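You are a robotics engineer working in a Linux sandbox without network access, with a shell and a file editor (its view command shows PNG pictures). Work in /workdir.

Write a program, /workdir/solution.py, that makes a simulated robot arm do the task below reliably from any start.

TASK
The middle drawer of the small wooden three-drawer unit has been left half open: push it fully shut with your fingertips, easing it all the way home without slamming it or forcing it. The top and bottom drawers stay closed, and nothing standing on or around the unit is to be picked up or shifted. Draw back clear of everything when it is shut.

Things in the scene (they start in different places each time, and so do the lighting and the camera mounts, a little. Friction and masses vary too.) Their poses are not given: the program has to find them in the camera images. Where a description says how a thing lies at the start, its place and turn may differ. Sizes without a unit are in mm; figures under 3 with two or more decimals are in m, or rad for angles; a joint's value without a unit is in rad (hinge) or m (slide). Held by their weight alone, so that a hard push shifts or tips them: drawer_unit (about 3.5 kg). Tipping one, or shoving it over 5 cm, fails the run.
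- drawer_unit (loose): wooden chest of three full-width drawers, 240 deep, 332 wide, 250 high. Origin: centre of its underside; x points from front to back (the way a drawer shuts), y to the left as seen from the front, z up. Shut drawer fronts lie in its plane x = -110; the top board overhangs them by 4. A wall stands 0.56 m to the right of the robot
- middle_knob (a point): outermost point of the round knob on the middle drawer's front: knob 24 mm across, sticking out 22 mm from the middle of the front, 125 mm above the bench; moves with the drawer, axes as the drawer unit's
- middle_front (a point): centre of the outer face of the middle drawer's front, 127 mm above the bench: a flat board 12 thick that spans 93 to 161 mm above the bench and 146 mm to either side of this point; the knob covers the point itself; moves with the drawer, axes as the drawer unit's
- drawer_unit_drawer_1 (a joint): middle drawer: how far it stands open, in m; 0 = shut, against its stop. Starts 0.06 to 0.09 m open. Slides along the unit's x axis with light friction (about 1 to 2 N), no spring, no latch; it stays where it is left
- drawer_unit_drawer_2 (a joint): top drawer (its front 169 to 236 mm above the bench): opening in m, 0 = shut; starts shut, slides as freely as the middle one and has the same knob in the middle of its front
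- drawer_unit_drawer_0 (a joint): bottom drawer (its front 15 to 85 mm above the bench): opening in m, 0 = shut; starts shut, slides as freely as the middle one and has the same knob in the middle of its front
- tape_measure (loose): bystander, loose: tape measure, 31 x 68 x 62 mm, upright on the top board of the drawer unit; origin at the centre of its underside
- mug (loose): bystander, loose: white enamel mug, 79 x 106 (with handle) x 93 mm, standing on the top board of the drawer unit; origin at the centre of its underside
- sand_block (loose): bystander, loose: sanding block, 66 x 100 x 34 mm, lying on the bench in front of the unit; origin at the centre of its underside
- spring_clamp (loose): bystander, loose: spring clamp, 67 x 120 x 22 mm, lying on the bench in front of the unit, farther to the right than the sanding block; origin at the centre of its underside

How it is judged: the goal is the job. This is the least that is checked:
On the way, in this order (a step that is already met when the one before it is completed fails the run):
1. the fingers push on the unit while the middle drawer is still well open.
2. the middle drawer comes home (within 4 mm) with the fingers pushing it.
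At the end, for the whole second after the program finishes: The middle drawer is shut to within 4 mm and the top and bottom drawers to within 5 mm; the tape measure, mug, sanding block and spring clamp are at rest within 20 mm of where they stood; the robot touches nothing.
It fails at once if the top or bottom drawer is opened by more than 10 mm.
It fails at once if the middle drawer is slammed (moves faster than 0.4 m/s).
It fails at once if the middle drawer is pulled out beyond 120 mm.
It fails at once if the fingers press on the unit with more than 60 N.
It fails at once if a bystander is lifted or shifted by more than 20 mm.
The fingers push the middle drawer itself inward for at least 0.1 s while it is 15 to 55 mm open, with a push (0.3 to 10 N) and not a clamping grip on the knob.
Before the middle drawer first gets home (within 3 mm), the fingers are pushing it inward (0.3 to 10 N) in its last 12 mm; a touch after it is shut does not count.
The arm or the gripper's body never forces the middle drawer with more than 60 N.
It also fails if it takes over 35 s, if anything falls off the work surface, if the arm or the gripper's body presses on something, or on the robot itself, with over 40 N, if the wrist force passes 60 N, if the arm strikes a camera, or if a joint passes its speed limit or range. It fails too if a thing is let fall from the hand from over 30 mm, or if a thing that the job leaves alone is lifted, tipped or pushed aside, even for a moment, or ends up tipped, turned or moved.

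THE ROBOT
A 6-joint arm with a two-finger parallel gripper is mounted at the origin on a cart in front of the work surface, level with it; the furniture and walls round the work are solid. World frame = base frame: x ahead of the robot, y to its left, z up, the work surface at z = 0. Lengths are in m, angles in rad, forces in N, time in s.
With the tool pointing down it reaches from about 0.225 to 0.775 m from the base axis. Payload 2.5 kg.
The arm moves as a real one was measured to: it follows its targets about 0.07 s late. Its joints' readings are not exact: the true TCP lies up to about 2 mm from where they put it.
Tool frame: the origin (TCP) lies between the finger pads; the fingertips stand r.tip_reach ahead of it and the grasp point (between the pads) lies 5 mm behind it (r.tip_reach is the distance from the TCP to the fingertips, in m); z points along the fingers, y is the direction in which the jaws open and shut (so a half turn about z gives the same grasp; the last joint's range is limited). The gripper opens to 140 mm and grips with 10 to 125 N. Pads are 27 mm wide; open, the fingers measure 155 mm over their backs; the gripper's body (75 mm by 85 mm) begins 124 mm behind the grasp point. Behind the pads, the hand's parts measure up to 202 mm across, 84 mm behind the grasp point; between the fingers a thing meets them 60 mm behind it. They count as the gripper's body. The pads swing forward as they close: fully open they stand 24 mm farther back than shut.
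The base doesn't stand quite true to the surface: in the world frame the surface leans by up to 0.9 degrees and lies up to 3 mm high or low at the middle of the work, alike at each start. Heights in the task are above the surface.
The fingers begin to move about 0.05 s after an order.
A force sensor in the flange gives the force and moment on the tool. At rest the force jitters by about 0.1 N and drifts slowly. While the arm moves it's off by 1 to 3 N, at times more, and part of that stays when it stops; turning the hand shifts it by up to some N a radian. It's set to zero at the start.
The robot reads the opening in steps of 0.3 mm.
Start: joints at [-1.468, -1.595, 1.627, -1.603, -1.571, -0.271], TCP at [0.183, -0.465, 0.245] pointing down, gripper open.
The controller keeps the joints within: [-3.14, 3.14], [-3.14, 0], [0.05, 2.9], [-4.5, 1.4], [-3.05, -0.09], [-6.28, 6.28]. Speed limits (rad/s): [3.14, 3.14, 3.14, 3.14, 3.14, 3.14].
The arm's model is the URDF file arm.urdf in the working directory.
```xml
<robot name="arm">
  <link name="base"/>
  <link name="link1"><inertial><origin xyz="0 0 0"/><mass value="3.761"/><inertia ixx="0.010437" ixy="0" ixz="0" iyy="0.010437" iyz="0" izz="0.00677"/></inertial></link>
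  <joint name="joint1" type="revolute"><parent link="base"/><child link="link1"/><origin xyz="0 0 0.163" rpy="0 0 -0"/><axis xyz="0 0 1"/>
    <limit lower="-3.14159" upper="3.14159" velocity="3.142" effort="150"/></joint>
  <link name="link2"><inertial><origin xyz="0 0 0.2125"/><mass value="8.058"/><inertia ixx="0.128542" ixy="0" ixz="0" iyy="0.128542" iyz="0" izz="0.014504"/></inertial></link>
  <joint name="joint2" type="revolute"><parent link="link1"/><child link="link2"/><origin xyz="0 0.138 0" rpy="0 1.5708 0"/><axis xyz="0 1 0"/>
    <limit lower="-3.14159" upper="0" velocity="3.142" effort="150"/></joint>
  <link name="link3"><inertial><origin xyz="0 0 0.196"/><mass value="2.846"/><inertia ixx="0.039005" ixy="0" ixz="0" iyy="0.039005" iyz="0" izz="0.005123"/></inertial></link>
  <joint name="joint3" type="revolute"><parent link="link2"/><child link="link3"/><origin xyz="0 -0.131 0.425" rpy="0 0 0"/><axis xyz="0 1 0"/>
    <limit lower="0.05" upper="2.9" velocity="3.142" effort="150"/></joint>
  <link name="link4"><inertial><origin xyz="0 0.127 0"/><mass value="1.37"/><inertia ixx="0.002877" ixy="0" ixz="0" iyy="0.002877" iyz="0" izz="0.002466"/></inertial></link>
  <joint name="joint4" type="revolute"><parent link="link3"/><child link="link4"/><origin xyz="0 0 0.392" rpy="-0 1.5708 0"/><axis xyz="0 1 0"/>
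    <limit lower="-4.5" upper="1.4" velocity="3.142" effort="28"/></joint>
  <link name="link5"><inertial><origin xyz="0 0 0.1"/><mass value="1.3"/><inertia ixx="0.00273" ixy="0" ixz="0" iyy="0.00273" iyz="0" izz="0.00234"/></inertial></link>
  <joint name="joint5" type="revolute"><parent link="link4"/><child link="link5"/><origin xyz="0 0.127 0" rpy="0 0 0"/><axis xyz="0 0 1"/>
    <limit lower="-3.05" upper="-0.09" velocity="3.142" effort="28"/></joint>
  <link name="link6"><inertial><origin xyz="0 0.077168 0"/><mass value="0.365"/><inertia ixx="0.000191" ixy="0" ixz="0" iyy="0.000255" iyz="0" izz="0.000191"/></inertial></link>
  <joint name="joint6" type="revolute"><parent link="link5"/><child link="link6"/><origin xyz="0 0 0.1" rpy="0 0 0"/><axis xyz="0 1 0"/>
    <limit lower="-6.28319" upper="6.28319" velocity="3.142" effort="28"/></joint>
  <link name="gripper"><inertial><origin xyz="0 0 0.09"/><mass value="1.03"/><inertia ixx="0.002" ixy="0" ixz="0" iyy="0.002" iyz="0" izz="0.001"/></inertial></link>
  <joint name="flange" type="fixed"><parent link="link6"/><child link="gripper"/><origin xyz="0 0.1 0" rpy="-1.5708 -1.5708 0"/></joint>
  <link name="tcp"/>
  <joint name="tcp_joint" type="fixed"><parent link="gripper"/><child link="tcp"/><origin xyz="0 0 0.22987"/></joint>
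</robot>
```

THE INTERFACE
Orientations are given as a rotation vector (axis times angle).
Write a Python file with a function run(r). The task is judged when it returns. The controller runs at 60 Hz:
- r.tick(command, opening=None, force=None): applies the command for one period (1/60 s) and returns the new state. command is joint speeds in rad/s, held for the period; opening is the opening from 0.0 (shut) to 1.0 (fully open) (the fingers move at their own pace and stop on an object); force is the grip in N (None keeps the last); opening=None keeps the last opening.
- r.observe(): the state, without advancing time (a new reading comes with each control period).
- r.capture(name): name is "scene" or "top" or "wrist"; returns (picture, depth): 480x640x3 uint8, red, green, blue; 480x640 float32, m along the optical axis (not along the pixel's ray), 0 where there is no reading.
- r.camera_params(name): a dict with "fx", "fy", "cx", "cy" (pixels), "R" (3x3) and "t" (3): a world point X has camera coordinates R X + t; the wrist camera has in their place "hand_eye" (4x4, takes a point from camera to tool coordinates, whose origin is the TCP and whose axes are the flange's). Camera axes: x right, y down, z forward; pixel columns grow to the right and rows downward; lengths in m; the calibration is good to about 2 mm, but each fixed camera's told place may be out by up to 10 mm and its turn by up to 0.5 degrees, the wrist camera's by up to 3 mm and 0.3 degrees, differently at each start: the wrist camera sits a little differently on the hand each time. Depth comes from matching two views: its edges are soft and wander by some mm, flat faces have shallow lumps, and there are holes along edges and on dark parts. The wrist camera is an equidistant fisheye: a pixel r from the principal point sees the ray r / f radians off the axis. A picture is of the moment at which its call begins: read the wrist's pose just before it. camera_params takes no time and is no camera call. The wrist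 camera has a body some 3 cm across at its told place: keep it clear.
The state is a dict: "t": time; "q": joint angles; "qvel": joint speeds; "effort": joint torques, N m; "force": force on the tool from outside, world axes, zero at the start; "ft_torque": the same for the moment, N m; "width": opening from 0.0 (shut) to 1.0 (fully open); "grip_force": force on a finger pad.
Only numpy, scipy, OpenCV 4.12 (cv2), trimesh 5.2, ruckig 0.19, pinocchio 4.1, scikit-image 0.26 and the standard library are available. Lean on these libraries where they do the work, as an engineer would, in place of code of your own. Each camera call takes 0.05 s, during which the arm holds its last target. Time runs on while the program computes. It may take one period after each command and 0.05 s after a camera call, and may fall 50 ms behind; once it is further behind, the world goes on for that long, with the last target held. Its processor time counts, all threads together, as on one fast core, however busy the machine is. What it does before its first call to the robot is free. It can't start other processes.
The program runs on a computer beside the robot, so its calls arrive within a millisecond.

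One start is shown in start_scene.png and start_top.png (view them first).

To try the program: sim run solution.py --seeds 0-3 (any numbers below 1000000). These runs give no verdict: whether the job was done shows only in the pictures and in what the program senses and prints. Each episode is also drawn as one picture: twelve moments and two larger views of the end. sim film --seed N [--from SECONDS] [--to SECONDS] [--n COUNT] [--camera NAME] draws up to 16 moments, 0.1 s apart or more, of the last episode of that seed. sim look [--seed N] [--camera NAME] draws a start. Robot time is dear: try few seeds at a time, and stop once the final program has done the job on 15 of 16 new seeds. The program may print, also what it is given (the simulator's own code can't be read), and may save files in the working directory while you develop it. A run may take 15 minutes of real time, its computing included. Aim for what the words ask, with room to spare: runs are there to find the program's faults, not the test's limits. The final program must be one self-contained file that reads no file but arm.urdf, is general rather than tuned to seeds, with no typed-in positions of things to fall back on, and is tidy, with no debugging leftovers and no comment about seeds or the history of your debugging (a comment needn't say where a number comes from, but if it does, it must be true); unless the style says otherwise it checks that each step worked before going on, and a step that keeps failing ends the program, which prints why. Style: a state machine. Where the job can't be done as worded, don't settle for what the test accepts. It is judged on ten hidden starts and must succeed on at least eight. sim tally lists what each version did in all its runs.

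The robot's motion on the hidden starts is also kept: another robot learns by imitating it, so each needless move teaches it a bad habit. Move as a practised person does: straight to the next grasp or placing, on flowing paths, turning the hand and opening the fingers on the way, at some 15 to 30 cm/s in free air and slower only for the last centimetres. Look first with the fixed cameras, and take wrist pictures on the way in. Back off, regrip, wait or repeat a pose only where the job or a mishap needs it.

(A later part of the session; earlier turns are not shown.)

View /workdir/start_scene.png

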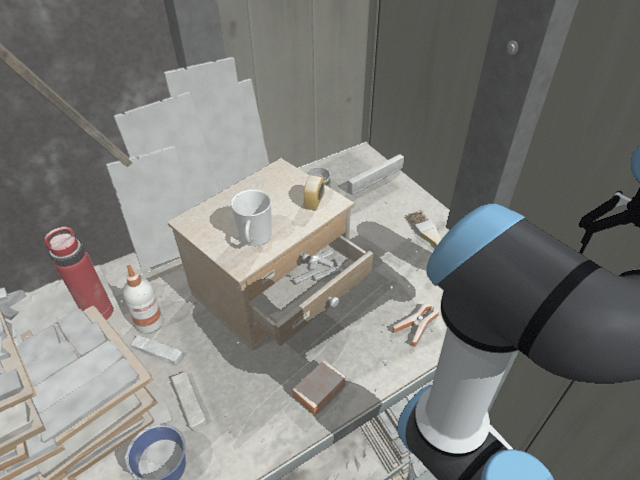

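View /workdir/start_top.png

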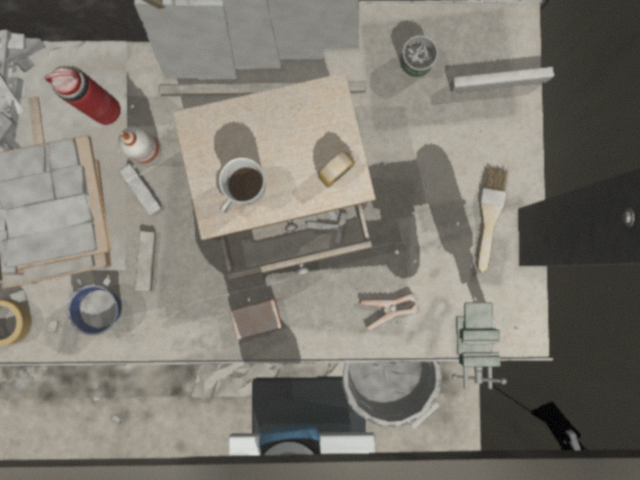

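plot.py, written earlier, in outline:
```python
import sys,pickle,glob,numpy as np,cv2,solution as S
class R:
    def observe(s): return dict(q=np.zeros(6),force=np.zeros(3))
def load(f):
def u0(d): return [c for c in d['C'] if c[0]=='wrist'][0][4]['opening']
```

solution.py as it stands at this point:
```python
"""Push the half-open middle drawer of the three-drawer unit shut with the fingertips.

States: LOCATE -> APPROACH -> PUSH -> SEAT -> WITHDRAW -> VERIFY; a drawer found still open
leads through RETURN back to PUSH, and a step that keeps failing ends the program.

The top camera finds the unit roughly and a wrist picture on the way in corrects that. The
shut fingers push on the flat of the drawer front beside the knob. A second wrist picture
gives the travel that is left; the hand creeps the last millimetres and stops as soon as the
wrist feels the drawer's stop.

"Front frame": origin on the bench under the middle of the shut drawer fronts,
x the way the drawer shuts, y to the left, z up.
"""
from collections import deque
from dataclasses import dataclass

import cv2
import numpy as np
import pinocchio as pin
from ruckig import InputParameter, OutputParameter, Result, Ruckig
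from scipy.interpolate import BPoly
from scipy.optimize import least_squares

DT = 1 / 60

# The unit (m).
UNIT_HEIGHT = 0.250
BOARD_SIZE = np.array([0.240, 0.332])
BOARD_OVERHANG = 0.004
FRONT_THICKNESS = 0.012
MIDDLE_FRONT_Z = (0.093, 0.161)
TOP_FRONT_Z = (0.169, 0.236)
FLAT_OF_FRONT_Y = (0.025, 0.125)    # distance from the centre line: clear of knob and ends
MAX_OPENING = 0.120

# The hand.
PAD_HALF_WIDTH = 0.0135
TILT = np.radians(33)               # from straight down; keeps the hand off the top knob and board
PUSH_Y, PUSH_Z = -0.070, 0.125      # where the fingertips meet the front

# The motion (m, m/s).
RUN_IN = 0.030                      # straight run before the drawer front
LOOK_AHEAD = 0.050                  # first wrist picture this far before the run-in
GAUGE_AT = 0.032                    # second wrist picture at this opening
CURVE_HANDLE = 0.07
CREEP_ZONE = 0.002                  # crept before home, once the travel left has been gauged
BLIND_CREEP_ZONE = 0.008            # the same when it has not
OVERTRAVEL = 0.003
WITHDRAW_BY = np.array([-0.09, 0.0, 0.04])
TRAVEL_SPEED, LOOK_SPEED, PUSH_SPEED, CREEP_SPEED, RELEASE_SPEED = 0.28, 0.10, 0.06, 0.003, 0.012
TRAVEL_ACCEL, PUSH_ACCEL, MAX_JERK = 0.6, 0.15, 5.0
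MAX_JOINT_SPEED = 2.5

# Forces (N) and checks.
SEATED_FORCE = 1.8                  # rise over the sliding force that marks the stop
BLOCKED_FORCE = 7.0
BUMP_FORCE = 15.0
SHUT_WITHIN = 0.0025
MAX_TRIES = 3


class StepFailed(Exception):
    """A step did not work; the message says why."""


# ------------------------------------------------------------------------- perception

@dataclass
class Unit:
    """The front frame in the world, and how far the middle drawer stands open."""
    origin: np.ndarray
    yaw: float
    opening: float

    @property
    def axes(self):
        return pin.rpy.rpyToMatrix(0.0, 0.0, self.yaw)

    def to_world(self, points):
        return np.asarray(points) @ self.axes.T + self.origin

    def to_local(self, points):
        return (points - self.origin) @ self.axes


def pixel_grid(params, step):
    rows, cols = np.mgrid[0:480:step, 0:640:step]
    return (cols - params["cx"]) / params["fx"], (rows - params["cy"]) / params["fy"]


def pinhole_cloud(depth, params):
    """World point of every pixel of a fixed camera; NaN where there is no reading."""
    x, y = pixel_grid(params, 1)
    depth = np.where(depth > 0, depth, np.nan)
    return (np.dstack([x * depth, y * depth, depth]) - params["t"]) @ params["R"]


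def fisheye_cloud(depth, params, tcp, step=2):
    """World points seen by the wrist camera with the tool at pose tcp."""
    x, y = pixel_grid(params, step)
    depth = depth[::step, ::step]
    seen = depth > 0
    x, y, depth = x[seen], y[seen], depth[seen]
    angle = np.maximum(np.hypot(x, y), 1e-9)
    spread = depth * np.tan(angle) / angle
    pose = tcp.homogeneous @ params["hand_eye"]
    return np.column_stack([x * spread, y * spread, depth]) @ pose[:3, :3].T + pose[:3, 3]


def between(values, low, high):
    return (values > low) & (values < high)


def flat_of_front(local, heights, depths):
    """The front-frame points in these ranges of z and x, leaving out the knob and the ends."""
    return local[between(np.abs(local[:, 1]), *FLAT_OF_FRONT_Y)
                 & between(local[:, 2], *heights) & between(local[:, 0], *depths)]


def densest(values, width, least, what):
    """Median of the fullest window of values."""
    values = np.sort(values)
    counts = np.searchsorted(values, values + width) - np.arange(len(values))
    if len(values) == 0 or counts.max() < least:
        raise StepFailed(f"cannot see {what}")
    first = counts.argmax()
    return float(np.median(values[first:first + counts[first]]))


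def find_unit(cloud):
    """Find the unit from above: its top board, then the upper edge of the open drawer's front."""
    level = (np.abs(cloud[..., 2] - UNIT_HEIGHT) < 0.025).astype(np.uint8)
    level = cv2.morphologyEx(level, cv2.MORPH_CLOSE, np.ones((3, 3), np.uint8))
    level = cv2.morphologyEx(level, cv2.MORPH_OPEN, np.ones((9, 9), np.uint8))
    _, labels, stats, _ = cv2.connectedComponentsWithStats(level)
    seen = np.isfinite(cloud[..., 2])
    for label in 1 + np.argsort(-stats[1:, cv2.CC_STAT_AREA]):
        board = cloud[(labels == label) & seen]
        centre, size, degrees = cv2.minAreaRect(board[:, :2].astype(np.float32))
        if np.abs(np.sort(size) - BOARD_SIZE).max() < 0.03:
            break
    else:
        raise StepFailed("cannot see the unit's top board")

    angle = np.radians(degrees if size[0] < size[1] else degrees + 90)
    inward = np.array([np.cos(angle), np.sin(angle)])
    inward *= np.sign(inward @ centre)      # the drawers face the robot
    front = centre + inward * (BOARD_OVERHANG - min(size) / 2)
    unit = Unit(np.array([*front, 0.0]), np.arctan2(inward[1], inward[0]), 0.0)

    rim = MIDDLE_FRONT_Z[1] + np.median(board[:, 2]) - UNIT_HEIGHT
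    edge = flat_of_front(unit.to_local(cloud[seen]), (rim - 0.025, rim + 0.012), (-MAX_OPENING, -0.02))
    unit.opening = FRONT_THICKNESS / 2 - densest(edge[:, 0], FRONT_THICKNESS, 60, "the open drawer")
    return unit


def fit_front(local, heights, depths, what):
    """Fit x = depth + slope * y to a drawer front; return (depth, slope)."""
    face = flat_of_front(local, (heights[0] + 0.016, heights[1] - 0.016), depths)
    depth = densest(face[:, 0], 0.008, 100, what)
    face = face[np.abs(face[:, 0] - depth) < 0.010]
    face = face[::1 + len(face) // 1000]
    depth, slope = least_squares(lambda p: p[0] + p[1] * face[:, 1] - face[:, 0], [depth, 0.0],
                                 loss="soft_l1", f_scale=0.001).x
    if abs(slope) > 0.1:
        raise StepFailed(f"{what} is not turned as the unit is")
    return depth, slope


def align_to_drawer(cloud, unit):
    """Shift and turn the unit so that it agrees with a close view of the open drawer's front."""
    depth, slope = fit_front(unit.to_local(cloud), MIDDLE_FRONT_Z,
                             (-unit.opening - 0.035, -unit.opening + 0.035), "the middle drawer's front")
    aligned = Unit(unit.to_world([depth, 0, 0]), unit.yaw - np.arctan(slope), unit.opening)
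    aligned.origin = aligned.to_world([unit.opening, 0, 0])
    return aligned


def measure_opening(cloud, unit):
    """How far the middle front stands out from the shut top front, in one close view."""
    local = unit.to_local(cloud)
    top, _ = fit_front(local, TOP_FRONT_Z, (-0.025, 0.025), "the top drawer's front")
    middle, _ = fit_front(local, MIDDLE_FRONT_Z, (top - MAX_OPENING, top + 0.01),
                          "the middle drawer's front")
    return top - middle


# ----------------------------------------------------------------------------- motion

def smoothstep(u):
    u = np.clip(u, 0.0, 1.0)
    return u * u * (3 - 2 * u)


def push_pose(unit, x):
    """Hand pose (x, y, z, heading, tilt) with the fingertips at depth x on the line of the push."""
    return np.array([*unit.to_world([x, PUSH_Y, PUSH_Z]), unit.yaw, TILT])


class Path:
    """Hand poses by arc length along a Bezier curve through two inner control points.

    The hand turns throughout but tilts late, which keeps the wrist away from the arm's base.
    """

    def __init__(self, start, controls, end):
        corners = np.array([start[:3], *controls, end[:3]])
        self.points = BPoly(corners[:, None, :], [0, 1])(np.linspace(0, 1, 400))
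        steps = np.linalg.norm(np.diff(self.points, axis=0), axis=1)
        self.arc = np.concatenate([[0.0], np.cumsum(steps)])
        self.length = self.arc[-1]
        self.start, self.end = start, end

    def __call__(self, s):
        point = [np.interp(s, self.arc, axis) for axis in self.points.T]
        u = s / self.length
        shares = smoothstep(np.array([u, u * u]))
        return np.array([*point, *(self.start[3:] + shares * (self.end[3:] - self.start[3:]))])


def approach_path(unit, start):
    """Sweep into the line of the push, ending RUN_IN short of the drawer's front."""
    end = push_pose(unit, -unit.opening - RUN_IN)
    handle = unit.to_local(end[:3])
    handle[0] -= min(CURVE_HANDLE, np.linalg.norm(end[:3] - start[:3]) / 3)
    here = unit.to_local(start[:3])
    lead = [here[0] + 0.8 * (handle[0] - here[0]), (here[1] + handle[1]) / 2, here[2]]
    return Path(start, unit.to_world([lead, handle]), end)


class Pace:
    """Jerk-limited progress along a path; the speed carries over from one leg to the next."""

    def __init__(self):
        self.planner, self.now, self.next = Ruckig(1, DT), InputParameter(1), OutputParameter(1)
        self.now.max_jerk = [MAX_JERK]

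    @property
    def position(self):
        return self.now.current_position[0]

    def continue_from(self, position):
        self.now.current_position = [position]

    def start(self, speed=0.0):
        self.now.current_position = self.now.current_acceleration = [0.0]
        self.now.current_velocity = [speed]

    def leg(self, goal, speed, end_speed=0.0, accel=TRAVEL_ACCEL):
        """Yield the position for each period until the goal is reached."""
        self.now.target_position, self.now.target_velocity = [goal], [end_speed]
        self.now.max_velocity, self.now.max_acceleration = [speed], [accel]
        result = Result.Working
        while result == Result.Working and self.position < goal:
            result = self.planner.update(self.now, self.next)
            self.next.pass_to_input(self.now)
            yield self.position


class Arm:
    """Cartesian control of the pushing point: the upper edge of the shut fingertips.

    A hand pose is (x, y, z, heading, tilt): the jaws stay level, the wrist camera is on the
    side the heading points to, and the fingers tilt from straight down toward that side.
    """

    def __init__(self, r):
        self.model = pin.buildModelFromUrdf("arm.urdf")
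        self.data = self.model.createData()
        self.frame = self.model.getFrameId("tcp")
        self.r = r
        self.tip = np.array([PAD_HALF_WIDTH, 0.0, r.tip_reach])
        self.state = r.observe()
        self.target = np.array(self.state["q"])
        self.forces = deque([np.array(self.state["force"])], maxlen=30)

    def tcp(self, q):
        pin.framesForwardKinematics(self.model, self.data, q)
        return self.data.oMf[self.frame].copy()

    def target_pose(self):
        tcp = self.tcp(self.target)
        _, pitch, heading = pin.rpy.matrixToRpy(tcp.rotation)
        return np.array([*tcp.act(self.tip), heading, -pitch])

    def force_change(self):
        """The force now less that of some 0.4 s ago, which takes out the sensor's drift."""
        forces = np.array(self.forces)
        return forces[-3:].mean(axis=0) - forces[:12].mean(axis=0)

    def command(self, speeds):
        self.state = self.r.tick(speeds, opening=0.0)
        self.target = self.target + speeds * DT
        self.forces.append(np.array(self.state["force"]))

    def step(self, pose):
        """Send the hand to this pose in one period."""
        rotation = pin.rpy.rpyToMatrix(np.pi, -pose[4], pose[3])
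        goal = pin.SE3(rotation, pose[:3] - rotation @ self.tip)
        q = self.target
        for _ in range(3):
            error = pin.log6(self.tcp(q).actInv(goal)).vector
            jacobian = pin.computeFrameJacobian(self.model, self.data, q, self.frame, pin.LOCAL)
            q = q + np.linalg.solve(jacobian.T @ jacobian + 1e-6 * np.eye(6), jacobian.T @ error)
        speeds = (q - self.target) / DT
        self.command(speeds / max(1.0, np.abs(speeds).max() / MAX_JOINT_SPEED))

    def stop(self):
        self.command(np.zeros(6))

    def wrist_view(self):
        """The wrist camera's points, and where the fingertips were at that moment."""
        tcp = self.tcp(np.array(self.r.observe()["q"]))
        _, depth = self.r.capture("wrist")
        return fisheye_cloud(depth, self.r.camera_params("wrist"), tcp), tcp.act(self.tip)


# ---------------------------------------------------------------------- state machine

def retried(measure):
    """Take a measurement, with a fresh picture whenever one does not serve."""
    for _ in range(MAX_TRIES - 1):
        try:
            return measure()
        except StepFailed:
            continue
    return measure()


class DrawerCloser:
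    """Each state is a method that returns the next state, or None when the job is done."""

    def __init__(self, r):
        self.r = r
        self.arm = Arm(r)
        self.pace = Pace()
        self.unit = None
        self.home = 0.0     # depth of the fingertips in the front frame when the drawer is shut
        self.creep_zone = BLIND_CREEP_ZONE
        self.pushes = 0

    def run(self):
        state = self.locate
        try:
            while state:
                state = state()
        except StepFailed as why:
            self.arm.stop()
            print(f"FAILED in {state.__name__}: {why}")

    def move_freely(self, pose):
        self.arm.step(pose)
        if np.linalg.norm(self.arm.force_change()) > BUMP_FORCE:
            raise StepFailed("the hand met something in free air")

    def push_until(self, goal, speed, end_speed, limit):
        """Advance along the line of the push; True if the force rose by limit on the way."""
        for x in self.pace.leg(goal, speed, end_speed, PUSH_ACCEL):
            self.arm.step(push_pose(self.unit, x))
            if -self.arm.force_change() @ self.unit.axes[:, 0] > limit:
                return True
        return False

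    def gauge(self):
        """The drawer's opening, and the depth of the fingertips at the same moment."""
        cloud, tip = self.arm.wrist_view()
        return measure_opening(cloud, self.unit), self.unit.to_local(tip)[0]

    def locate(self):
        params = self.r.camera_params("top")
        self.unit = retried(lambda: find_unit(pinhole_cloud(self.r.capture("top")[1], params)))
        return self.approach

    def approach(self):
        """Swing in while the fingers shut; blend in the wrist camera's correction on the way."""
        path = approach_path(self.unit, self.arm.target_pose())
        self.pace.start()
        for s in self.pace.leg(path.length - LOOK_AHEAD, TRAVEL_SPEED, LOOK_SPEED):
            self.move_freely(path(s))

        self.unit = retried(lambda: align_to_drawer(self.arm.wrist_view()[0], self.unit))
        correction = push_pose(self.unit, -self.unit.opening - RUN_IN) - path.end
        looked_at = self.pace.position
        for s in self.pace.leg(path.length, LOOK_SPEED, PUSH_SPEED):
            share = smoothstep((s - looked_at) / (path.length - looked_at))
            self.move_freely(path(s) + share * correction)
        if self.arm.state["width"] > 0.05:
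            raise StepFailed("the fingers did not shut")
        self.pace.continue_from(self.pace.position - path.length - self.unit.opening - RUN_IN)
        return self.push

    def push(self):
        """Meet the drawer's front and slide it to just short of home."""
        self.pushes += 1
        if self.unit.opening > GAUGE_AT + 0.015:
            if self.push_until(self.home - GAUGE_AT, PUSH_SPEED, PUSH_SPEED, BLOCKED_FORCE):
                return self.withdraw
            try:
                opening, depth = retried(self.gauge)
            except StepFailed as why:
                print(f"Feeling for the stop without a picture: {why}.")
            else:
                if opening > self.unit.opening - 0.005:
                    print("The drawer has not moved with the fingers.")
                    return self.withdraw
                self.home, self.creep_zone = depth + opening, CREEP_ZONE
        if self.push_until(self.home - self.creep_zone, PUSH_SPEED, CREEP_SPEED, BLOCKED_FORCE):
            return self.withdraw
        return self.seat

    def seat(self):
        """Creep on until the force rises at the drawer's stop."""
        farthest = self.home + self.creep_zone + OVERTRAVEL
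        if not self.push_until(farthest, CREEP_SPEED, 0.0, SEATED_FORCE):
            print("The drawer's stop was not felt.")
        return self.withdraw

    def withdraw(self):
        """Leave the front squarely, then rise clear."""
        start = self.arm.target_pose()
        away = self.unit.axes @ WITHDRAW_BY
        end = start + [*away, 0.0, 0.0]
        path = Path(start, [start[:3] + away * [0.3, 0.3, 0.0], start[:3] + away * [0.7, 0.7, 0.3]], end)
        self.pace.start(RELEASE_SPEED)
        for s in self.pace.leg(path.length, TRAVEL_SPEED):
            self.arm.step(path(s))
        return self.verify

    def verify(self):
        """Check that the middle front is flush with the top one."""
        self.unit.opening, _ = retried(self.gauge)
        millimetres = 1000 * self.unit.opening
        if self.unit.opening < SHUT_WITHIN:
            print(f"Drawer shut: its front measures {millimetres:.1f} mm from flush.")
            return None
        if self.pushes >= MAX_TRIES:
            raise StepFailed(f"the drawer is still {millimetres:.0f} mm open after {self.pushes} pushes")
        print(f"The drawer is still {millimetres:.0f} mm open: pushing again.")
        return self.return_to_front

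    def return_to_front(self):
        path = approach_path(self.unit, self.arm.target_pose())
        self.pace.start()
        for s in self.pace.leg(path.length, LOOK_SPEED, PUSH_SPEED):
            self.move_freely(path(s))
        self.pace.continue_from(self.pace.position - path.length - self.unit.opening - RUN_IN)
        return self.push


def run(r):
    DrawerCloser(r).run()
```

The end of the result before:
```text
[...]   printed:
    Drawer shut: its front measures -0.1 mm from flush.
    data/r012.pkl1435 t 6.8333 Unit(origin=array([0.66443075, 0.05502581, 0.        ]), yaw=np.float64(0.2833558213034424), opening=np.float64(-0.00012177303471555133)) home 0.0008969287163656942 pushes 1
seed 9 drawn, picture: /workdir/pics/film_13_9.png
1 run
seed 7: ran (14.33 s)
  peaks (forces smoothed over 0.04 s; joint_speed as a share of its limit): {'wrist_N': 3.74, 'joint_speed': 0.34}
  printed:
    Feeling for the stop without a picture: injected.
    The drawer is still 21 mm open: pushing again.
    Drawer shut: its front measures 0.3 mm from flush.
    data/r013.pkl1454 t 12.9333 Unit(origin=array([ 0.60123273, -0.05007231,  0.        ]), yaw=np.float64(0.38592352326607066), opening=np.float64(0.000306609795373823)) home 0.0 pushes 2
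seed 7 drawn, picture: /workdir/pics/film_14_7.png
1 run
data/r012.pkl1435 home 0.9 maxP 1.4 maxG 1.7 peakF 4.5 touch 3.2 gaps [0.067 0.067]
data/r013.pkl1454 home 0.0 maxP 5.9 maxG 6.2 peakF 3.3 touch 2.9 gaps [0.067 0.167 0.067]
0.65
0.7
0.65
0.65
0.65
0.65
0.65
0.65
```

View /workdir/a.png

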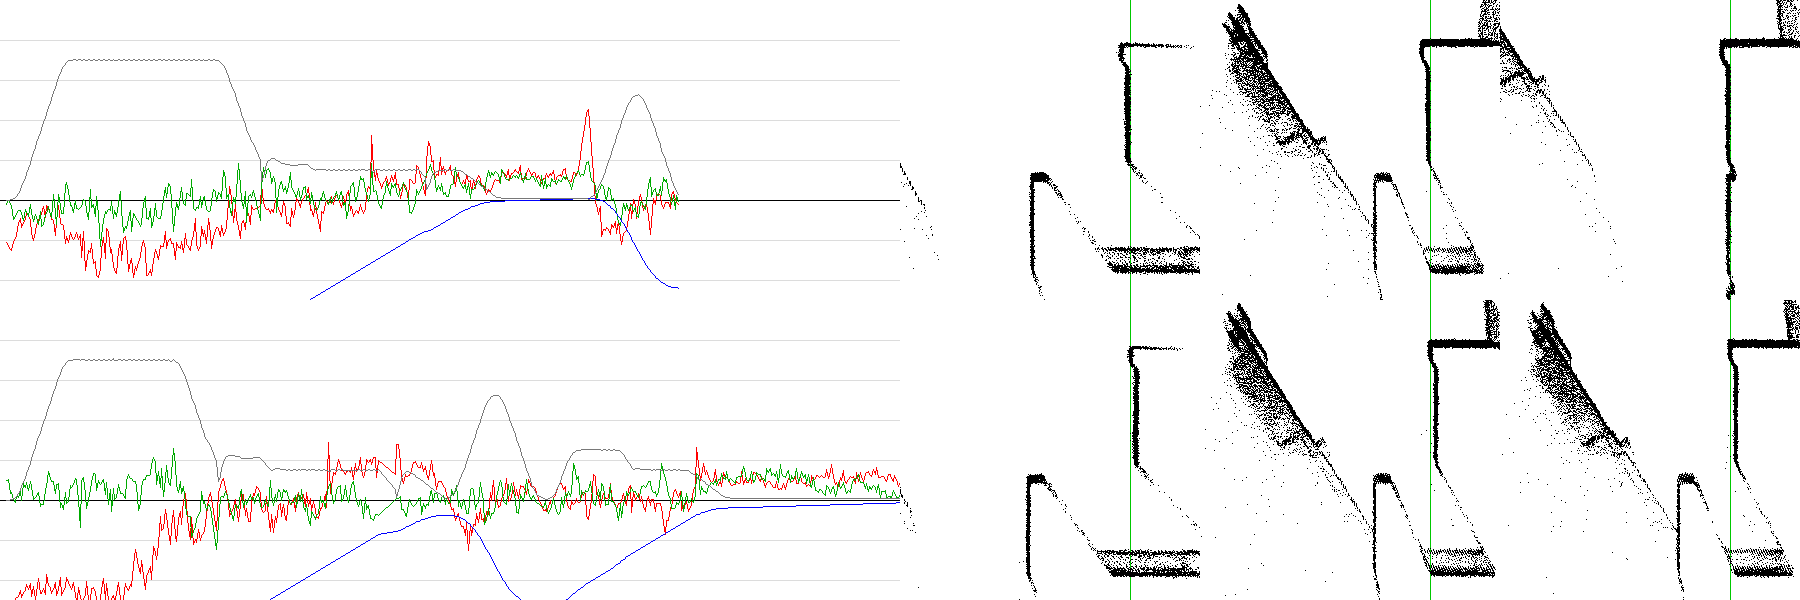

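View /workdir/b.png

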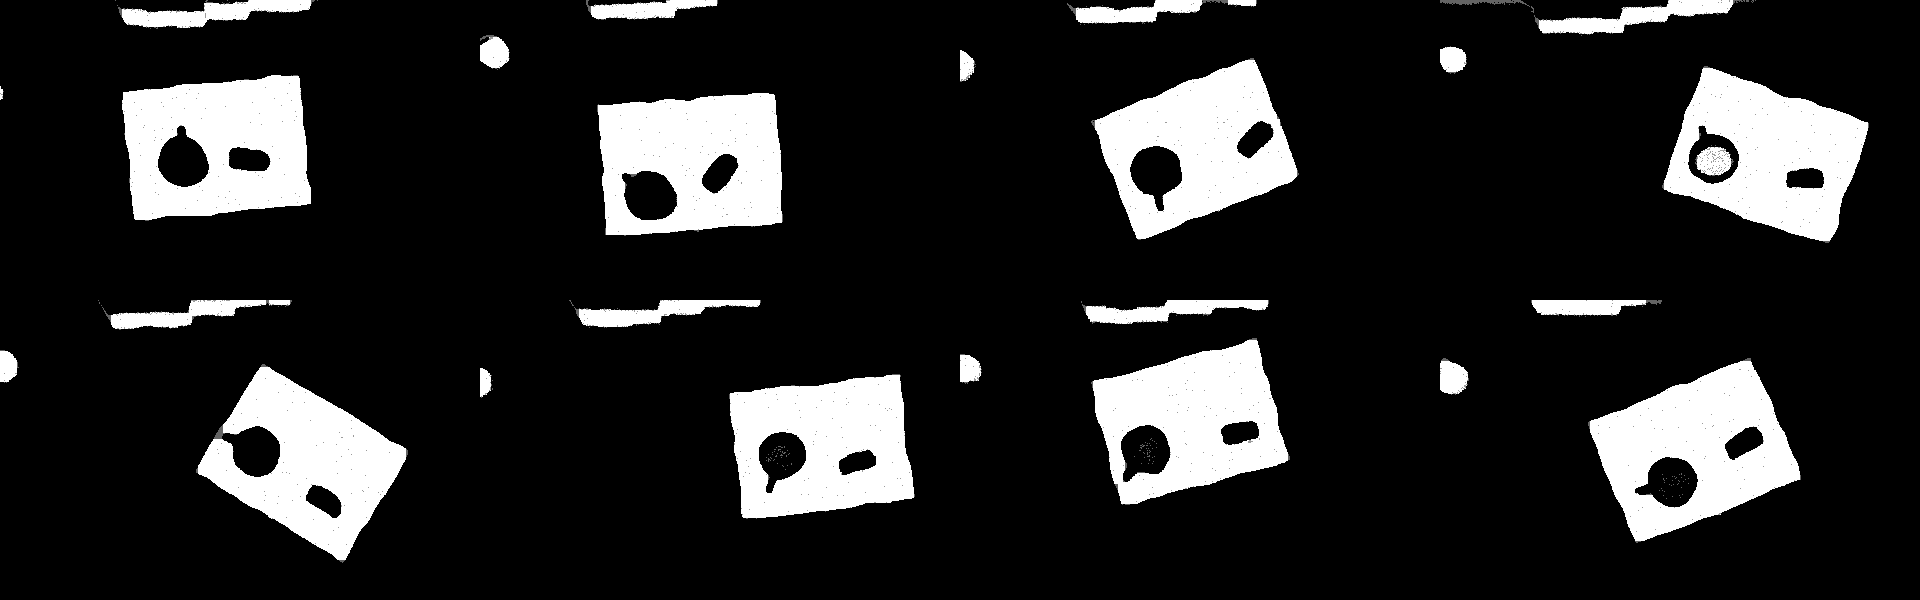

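```bash
cd /workdir; python3 - <<'E'
s=open('solution.py').read()
def rep(a,b):
    global s
    assert a in s,a
    s=s.replace(a,b)
rep('''    level = (np.abs(cloud[..., 2] - UNIT_HEIGHT) < 0.025).astype(np.uint8)
    level = cv2.morphologyEx(level, cv2.MORPH_CLOSE, np.ones((3, 3), np.uint8))
    level = cv2.morphologyEx(level, cv2.MORPH_OPEN, np.ones((9, 9), np.uint8))
    _, labels, stats, _ = cv2.connectedComponentsWithStats(level)
    seen = np.isfinite(cloud[..., 2])
    for label in 1 + np.argsort(-stats[1:, cv2.CC_STAT_AREA]):
        board = cloud[(labels == label) & seen]
''','''    seen = np.isfinite(cloud[..., 2])
    height = cv2.medianBlur(np.nan_to_num(cloud[..., 2]).astype(np.float32), 5)
    window = np.ones((7, 7), np.uint8)
    level = np.abs(height - UNIT_HEIGHT) < 0.025
    flat = level & (cv2.morphologyEx(height, cv2.MORPH_GRADIENT, window) < 0.008)
    flat = cv2.morphologyEx(flat.astype(np.uint8), cv2.MORPH_OPEN, window)
    _, labels, stats, _ = cv2.connectedComponentsWithStats(flat)
    for label in 1 + np.argsort(-stats[1:, cv2.CC_STAT_AREA]):
        patch = cv2.dilate((labels == label).astype(np.uint8), window)
        board = cloud[(patch > 0) & seen]
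''')
rep("leads through RETURN back","leads through RETURN_TO_FRONT back")
open('solution.py','w').write(s)
E
cat > m2.py <<'E'
from plot import *
import time
for f in sorted(glob.glob('data/r*')):
    d=pickle.load(open(f,'rb'));c=d['C'][0];P=S.pinhole_cloud(c[2][1],c[3]);t=time.time();u=S.find_unit(P);t=time.time()-t
    W=[c for c in d['C'] if c[0]=='wrist'][0];U=S.Unit(**d['unit']);true=S.measure_opening(S.fisheye_cloud(W[2][1],W[3],A.tcp(W[1]['q'])),U)
    k=np.argmax((np.abs(P[40:,200:450,2]-.25)<.02).sum(1)>5)+40
    Q=P.copy();Q[k-30:k+4,150:450,2]=np.where(np.abs(P[k-30:k+4,150:450,2]-.25)<.02,P[k-30:k+4,150:450,2],P[0:34,200:201,2]*0+np.linspace(.35,.24,34)[:,None]+np.random.randn(34,300)*.002);v=S.find_unit(Q)
    print(U.to_local(u.origin).round(4),round(np.degrees(u.yaw-U.yaw),1),round(u.opening-true,4),round(t,3),'merged',(v.origin-u.origin).round(4))
for f in sorted(glob.glob('data/g*')):
    d=pickle.load(open(f,'rb'));print(S.find_unit(S.pinhole_cloud(d['top'][1],d['top_p'])))
E
python3 m2.py; sed -n '/^class DrawerCloser/,$p' solution.py; awk 'length>110' solution.py
```

```text
[ 0.0116 -0.0016  0.    ] -1.0 0.0025 0.017 merged [-0.0056 -0.0086  0.    ]
class DrawerCloser:
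    """Each state is a method that returns the next state, or None when the job is done."""

    def __init__(self, r):
        self.r = r
        self.arm = Arm(r)
        self.pace = Pace()
        self.unit = None
        self.home = 0.0     # depth of the fingertips in the front frame when the drawer is shut
        self.creep_zone = BLIND_CREEP_ZONE
        self.pushes = 0

    def run(self):
        state = self.locate
        try:
            while state:
                state = state()
        except StepFailed as why:
            self.arm.stop()
            print(f"FAILED in {state.__name__}: {why}")

    def move_freely(self, pose):
        self.arm.step(pose)
        if np.linalg.norm(self.arm.force_change()) > BUMP_FORCE:
            raise StepFailed("the hand met something in free air")

    def push_until(self, goal, speed, end_speed, limit):
        """Advance along the line of the push; True if the force rose by limit on the way."""
        for x in self.pace.leg(goal, speed, end_speed, PUSH_ACCEL):
            self.arm.step(push_pose(self.unit, x))
            if -self.arm.force_change() @ self.unit.axes[:, 0] > limit:
                return True
        return False

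    def gauge(self):
        """The drawer's opening, and the depth of the fingertips at the same moment."""
        cloud, tip = self.arm.wrist_view()
        return measure_opening(cloud, self.unit), self.unit.to_local(tip)[0]

    def locate(self):
        params = self.r.camera_params("top")
        self.unit = retried(lambda: find_unit(pinhole_cloud(self.r.capture("top")[1], params)))
        return self.approach

    def approach(self):
        """Swing in while the fingers shut; blend in the wrist camera's correction on the way."""
        path = approach_path(self.unit, self.arm.target_pose())
        self.pace.start()
        for s in self.pace.leg(path.length - LOOK_AHEAD, TRAVEL_SPEED, LOOK_SPEED):
            self.move_freely(path(s))

        self.unit = retried(lambda: align_to_drawer(self.arm.wrist_view()[0], self.unit))
        correction = push_pose(self.unit, -self.unit.opening - RUN_IN) - path.end
        looked_at = self.pace.position
        for s in self.pace.leg(path.length, LOOK_SPEED, PUSH_SPEED):
            share = smoothstep((s - looked_at) / (path.length - looked_at))
            self.move_freely(path(s) + share * correction)
        if self.arm.state["width"] > 0.05:
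            raise StepFailed("the fingers did not shut")
        self.pace.continue_from(self.pace.position - path.length - self.unit.opening - RUN_IN)
        return self.push

    def push(self):
        """Meet the drawer's front and slide it to just short of home."""
        self.pushes += 1
        if self.unit.opening > GAUGE_AT + 0.015:
            if self.push_until(self.home - GAUGE_AT, PUSH_SPEED, PUSH_SPEED, BLOCKED_FORCE):
                return self.withdraw
            try:
                opening, depth = retried(self.gauge)
            except StepFailed as why:
                print(f"Feeling for the stop without a picture: {why}.")
            else:
                if opening > self.unit.opening - 0.005:
                    print("The drawer has not moved with the fingers.")
                    return self.withdraw
                self.home, self.creep_zone = depth + opening, CREEP_ZONE
        if self.push_until(self.home - self.creep_zone, PUSH_SPEED, CREEP_SPEED, BLOCKED_FORCE):
            return self.withdraw
        return self.seat

    def seat(self):
        """Creep on until the force rises at the drawer's stop."""
        farthest = self.home + self.creep_zone + OVERTRAVEL
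        if not self.push_until(farthest, CREEP_SPEED, 0.0, SEATED_FORCE):
            print("The drawer's stop was not felt.")
        return self.withdraw

    def withdraw(self):
        """Leave the front squarely, then rise clear."""
        start = self.arm.target_pose()
        away = self.unit.axes @ WITHDRAW_BY
        end = start + [*away, 0.0, 0.0]
        path = Path(start, [start[:3] + away * [0.3, 0.3, 0.0], start[:3] + away * [0.7, 0.7, 0.3]], end)
        self.pace.start(RELEASE_SPEED)
        for s in self.pace.leg(path.length, TRAVEL_SPEED):
            self.arm.step(path(s))
        return self.verify

    def verify(self):
        """Check that the middle front is flush with the top one."""
        self.unit.opening, _ = retried(self.gauge)
        millimetres = 1000 * self.unit.opening
        if self.unit.opening < SHUT_WITHIN:
            print(f"Drawer shut: its front measures {millimetres:.1f} mm from flush.")
            return None
        if self.pushes >= MAX_TRIES:
            raise StepFailed(f"the drawer is still {millimetres:.0f} mm open after {self.pushes} pushes")
        print(f"The drawer is still {millimetres:.0f} mm open: pushing again.")
        return self.return_to_front

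    def return_to_front(self):
        path = approach_path(self.unit, self.arm.target_pose())
        self.pace.start()
        for s in self.pace.leg(path.length, LOOK_SPEED, PUSH_SPEED):
            self.move_freely(path(s))
        self.pace.continue_from(self.pace.position - path.length - self.unit.opening - RUN_IN)
        return self.push


def run(r):
    DrawerCloser(r).run()
Traceback (most recent call last):
  File "/workdir/m2.py", line 7, in <module>
    Q=P.copy();Q[k-30:k+4,150:450,2]=np.where(np.abs(P[k-30:k+4,150:450,2]-.25)<.02,P[k-30:k+4,150:450,2],P[0:34,200:201,2]*0+np.linspace(.35,.24,34)[:,None]+np.random.randn(34,300)*.002);v=S.find_unit(Q)
                                                                                                                                                                                              ~~~~~~~~~~~^^^
  File "/workdir/solution.py", line 146, in find_unit
    raise StepFailed("cannot see the unit's top board")
solution.StepFailed: cannot see the unit's top board
```

```bash
cd /workdir; cat > m2.py <<'E'
from plot import *
import time
for f in sorted(glob.glob('data/r*')):
    d=pickle.load(open(f,'rb'));c=d['C'][0];D=c[2][1];P=S.pinhole_cloud(D,c[3]);t=time.time();u=S.find_unit(P);t=time.time()-t
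    W=[c for c in d['C'] if c[0]=='wrist'][0];U=S.Unit(**d['unit']);true=S.measure_opening(S.fisheye_cloud(W[2][1],W[3],A.tcp(W[1]['q'])),U)
    L=u.to_local(P);B=(L[...,0]>-.01)&(L[...,0]<.25)&(abs(L[...,1])<.17)&(L[...,2]>.23);k=np.argmax(B.sum(1)>5)
    ray=S.pinhole_cloud(np.ones_like(D),c[3]);o=-c[3]['R'].T@c[3]['t'];z=.25+(k-np.arange(480))[:,None]*.0033+np.random.randn(480,640)*.002
    D2=(z-o[2])/(ray[...,2]-o[2]);m=np.zeros_like(B);m[max(0,k-30):k+20,150:450]=True;m&=~B
    v=S.find_unit(S.pinhole_cloud(np.where(m,D2,D),c[3]))
    print(U.to_local(u.origin).round(4),round(np.degrees(u.yaw-U.yaw),1),round(u.opening-true,4),round(t,3),'merged',(v.origin-u.origin).round(4))
for f in sorted(glob.glob('data/g*')):
    d=pickle.load(open(f,'rb'));print(S.find_unit(S.pinhole_cloud(d['top'][1],d['top_p'])))
E
python3 m2.py
```

```text
[ 0.0116 -0.0016  0.    ] -1.0 0.0025 0.017 merged [ 0.0002 -0.0008  0.    ]
[ 0.0112 -0.002   0.    ] -0.6 0.002 0.012 merged [ 0.0003 -0.0002  0.    ]
[-0.0001 -0.0006  0.    ] -0.7 0.0011 0.011 merged [ 0. -0.  0.]
[-0.0079 -0.0008  0.    ] -0.7 0.0022 0.017 merged [0.0006 0.0015 0.    ]
[ 0.0099 -0.001   0.    ] -0.7 0.0014 0.011 merged [0. 0. 0.]
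[0.0033 0.0014 0.    ] -0.7 0.0034 0.015 merged [-0. -0.  0.]
[ 0.0133 -0.0001  0.    ] -0.7 0.0025 0.011 merged [ 0.0001 -0.0002  0.    ]
[ 0.0077 -0.0009  0.    ] 0.6 -0.0026 0.011 merged [ 0.0002 -0.0004  0.    ]
Unit(origin=array([0.63206488, 0.09302403, 0.        ]), yaw=np.float64(0.10145873933199297), opening=0.07814589373253247)
Unit(origin=array([ 0.58362289, -0.084328  ,  0.        ]), yaw=np.float64(0.07669306392658619), opening=0.06289393710772216)
Unit(origin=array([ 0.61136052, -0.00489604,  0.        ]), yaw=np.float64(-0.5809019461945067), opening=0.07686588607241768)
Unit(origin=array([0.61670671, 0.01145292, 0.        ]), yaw=np.float64(0.3492218783492309), opening=0.06883323639433393)
Unit(origin=array([ 0.5676729 , -0.14771106,  0.        ]), yaw=np.float64(0.07603086059915959), opening=0.08890619777905412)
Unit(origin=array([ 0.62086336, -0.07821931,  0.        ]), yaw=np.float64(-0.3691611318782223), opening=0.0761216198403193)
```

```bash
cd /workdir; sim run solution.py --seeds 100-107
```

```text
seed 100: ran (7.78 s)
  peaks (forces smoothed over 0.04 s; joint_speed as a share of its limit): {'wrist_N': 3.43, 'joint_speed': 0.39}
  printed:
    Drawer shut: its front measures 0.2 mm from flush.
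seed 101: ran (8.18 s)
  peaks (forces smoothed over 0.04 s; joint_speed as a share of its limit): {'wrist_N': 4.02, 'joint_speed': 0.3}
  printed:
    Drawer shut: its front measures 0.0 mm from flush.
seed 102: ran (7.92 s)
  peaks (forces smoothed over 0.04 s; joint_speed as a share of its limit): {'wrist_N': 4.04, 'joint_speed': 0.32}
  printed:
    Drawer shut: its front measures -0.3 mm from flush.
seed 103: ran (7.78 s)
  peaks (forces smoothed over 0.04 s; joint_speed as a share of its limit): {'wrist_N': 4.14, 'joint_speed': 0.32}
  printed:
    Drawer shut: its front measures 0.4 mm from flush.
seed 104: ran (7.93 s)
  peaks (forces smoothed over 0.04 s; joint_speed as a share of its limit): {'wrist_N': 4.44, 'joint_speed': 0.3}
  printed:
    Drawer shut: its front measures 0.1 mm from flush.
seed 105: ran (7.68 s)
  peaks (forces smoothed over 0.04 s; joint_speed as a share of its limit): {'wrist_N': 4.6, 'joint_speed': 0.34}
  printed:
    Drawer shut: its front measures -0.2 mm from flush.
seed 106: ran (8.22 s)
  peaks (forces smoothed over 0.04 s; joint_speed as a share of its limit): {'wrist_N': 4.02, 'joint_speed': 0.36}
  printed:
    Drawer shut: its front measures -0.1 mm from flush.
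seed 107: ran (7.78 s)
  peaks (forces smoothed over 0.04 s; joint_speed as a share of its limit): {'wrist_N': 3.64, 'joint_speed': 0.41}
  printed:
    Drawer shut: its front measures 0.0 mm from flush.
seed 100 drawn, picture: /workdir/pics/film_22_100.png
seed 101 drawn, picture: /workdir/pics/film_22_101.png
seed 102 drawn, picture: /workdir/pics/film_22_102.png
seed 103 drawn, picture: /workdir/pics/film_22_103.png
seed 104 drawn, picture: /workdir/pics/film_22_104.png
seed 105 drawn, picture: /workdir/pics/film_22_105.png
seed 106 drawn, picture: /workdir/pics/film_22_106.png
seed 107 drawn, picture: /workdir/pics/film_22_107.png
8 run
```

```bash
cd /workdir; sim run solution.py --seeds 108-115 | grep -v drawn; python3 -c "
import cv2,glob,numpy as np
T=[]
for s in range(100,116):
    I=cv2.imread(glob.glob(f'pics/film_*_{s}.png')[0]);T.append(np.hstack([I[:225,:300],I[450:675,900:],cv2.resize(I[675:,:600],(300,225))]))
cv2.imwrite('a.png',np.vstack([np.hstack(T[i:i+2]) for i in range(0,16,2)]))"; sim film --seed 107 --from 0 --to 7 --n 16 --camera top; sim tally
```

View /workdir/a.png

```text
seed 108: ran (8.03 s)
  peaks (forces smoothed over 0.04 s; joint_speed as a share of its limit): {'wrist_N': 3.63, 'joint_speed': 0.28}
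  printed:
    Drawer shut: its front measures -0.2 mm from flush.
seed 109: ran (7.57 s)
  peaks (forces smoothed over 0.04 s; joint_speed as a share of its limit): {'wrist_N': 4.31, 'joint_speed': 0.25}
  printed:
    Drawer shut: its front measures -0.2 mm from flush.
seed 110: ran (7.85 s)
  peaks (forces smoothed over 0.04 s; joint_speed as a share of its limit): {'wrist_N': 3.96, 'joint_speed': 0.38}
  printed:
    Drawer shut: its front measures 0.0 mm from flush.
seed 111: ran (7.47 s)
  peaks (forces smoothed over 0.04 s; joint_speed as a share of its limit): {'wrist_N': 3.46, 'joint_speed': 0.42}
  printed:
    Drawer shut: its front measures 0.1 mm from flush.
seed 112: ran (7.92 s)
  peaks (forces smoothed over 0.04 s; joint_speed as a share of its limit): {'wrist_N': 3.96, 'joint_speed': 0.33}
  printed:
    Drawer shut: its front measures -0.3 mm from flush.
seed 113: ran (8.12 s)
  peaks (forces smoothed over 0.04 s; joint_speed as a share of its limit): {'wrist_N': 3.98, 'joint_speed': 0.25}
  printed:
    Drawer shut: its front measures -0.1 mm from flush.
seed 114: ran (7.6 s)
  peaks (forces smoothed over 0.04 s; joint_speed as a share of its limit): {'wrist_N': 3.41, 'joint_speed': 0.3}
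  printed:
    Drawer shut: its front measures -0.3 mm from flush.
seed 115: ran (7.57 s)
  peaks (forces smoothed over 0.04 s; joint_speed as a share of its limit): {'wrist_N': 3.69, 'joint_speed': 0.28}
  printed:
    Drawer shut: its front measures -0.3 mm from flush.
8 run
picture: /workdir/pics/part_0_107.png
version 1, grab.py: 6 runs, on seeds 0-5; peak wrist force 0 N, highest fall 0 mm, largest shift of a thing to be left alone 0 mm
version 2, dbg.py: 2 runs, on seeds 0,13; peak wrist force 10 N, highest fall 0 mm, largest shift of a thing to be left alone 0 mm
version 3, dbg.py: 4 runs, on seeds 2-4,10; peak wrist force 4 N, highest fall 0 mm, largest shift of a thing to be left alone 0 mm
version 4, dbg.py: 1 runs, on seeds 9; peak wrist force 4 N, highest fall 0 mm, largest shift of a thing to be left alone 0 mm
version 5, fault.py: 1 runs, on seeds 7; peak wrist force 4 N, highest fall 0 mm, largest shift of a thing to be left alone 0 mm
version 6, solution.py as it stands: 16 runs, on seeds 100-115; peak wrist force 5 N, highest fall 0 mm, largest shift of a thing to be left alone 0 mm
```

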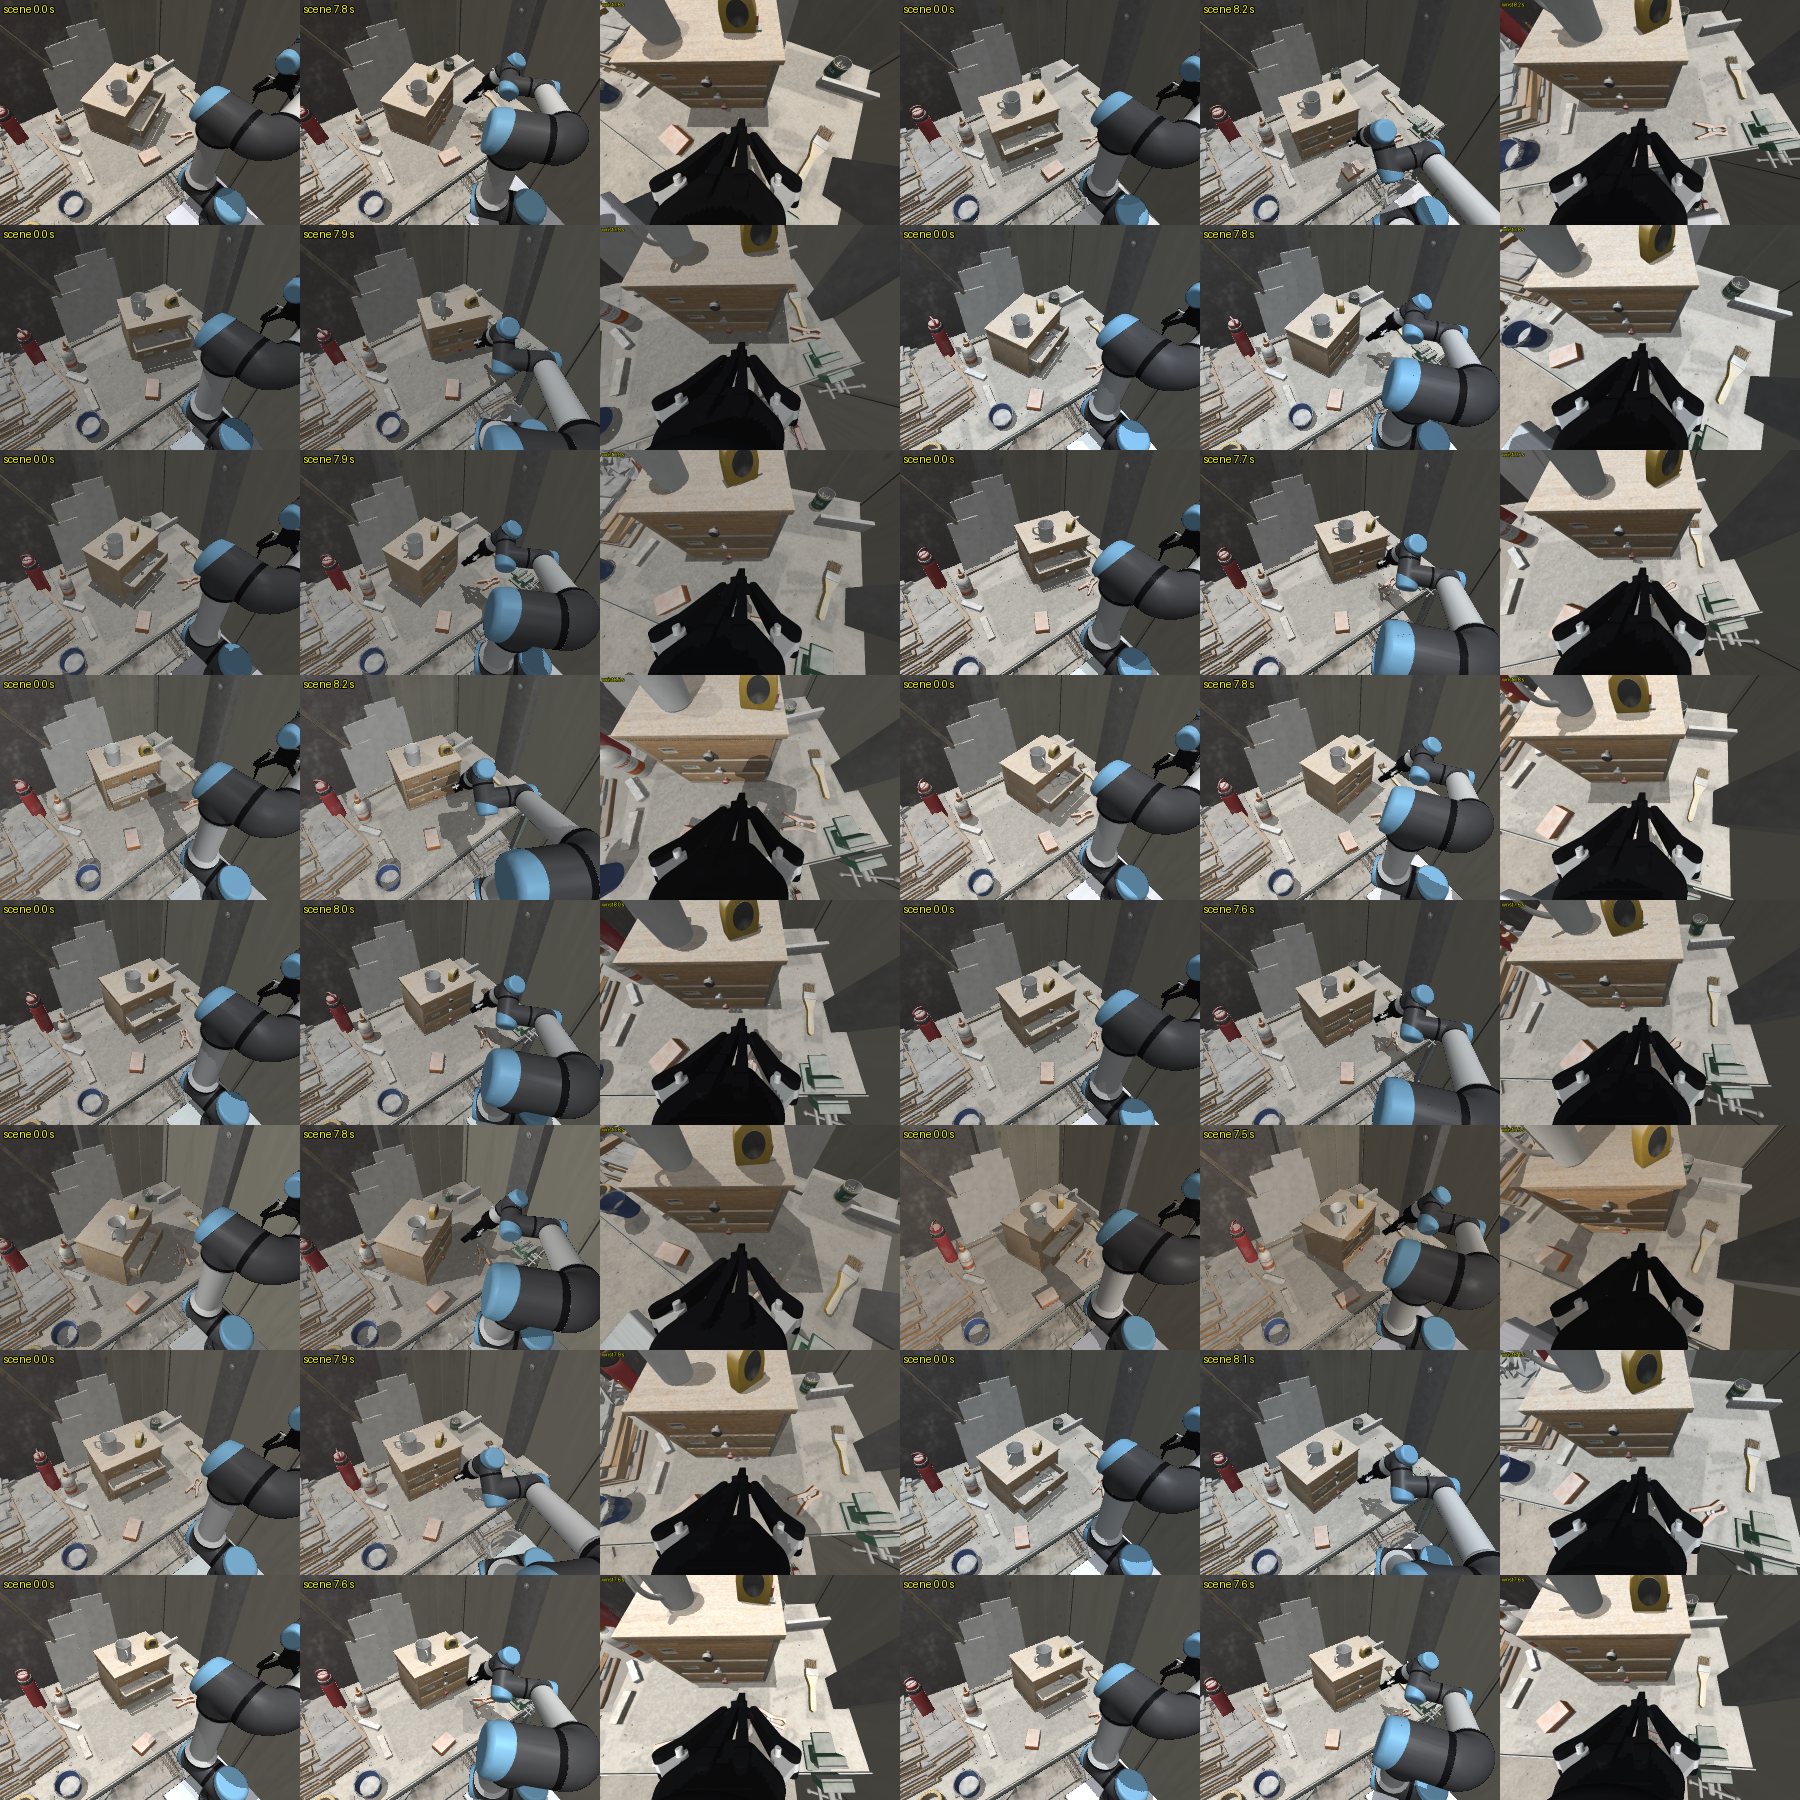

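```bash
cd /workdir; sim film --seed 111 --from 0 --to 6.2 --n 12 --camera top; mkdir -p dev; mv grab.py viz.py an.py off.py tail.py dbg.py fault.py plot.py det.py m.py m2.py data a.png b.png dev/; rm -rf __pycache__; cp $(ls -t pics/part_*_111.png | head -1) dev/last.png; ls
```

View /workdir/dev/last.png

```text
picture: /workdir/pics/part_1_111.png
arm.urdf
dev
pics
solution.py
start_scene.png
start_top.png
```

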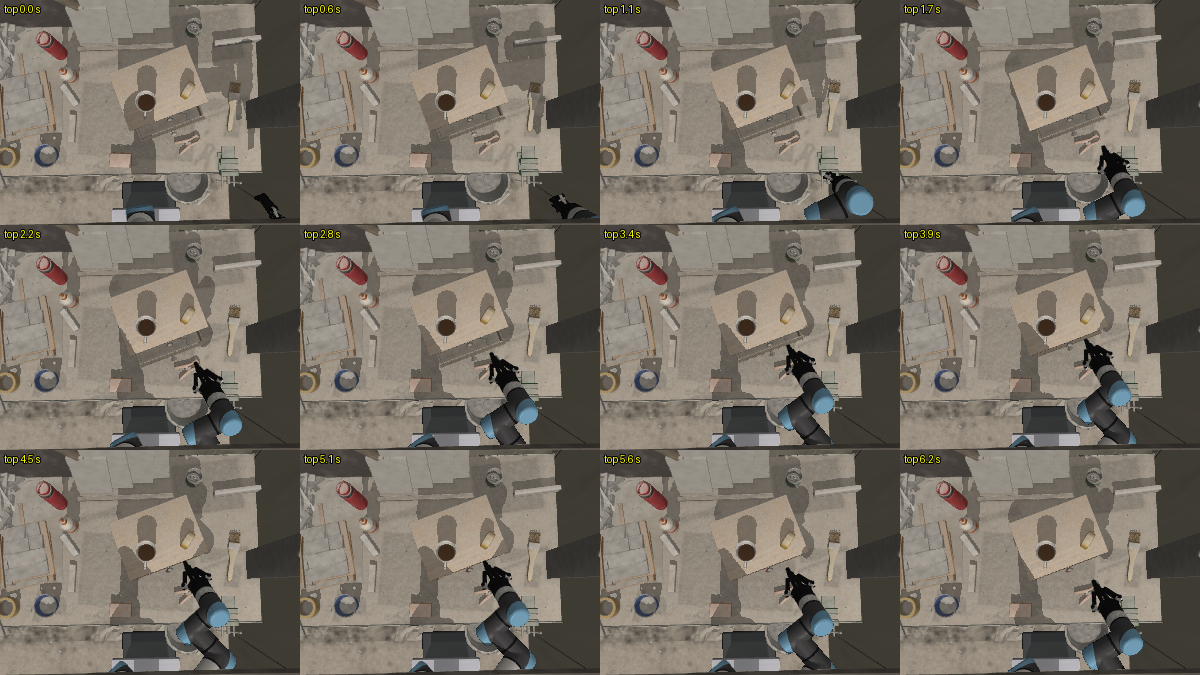

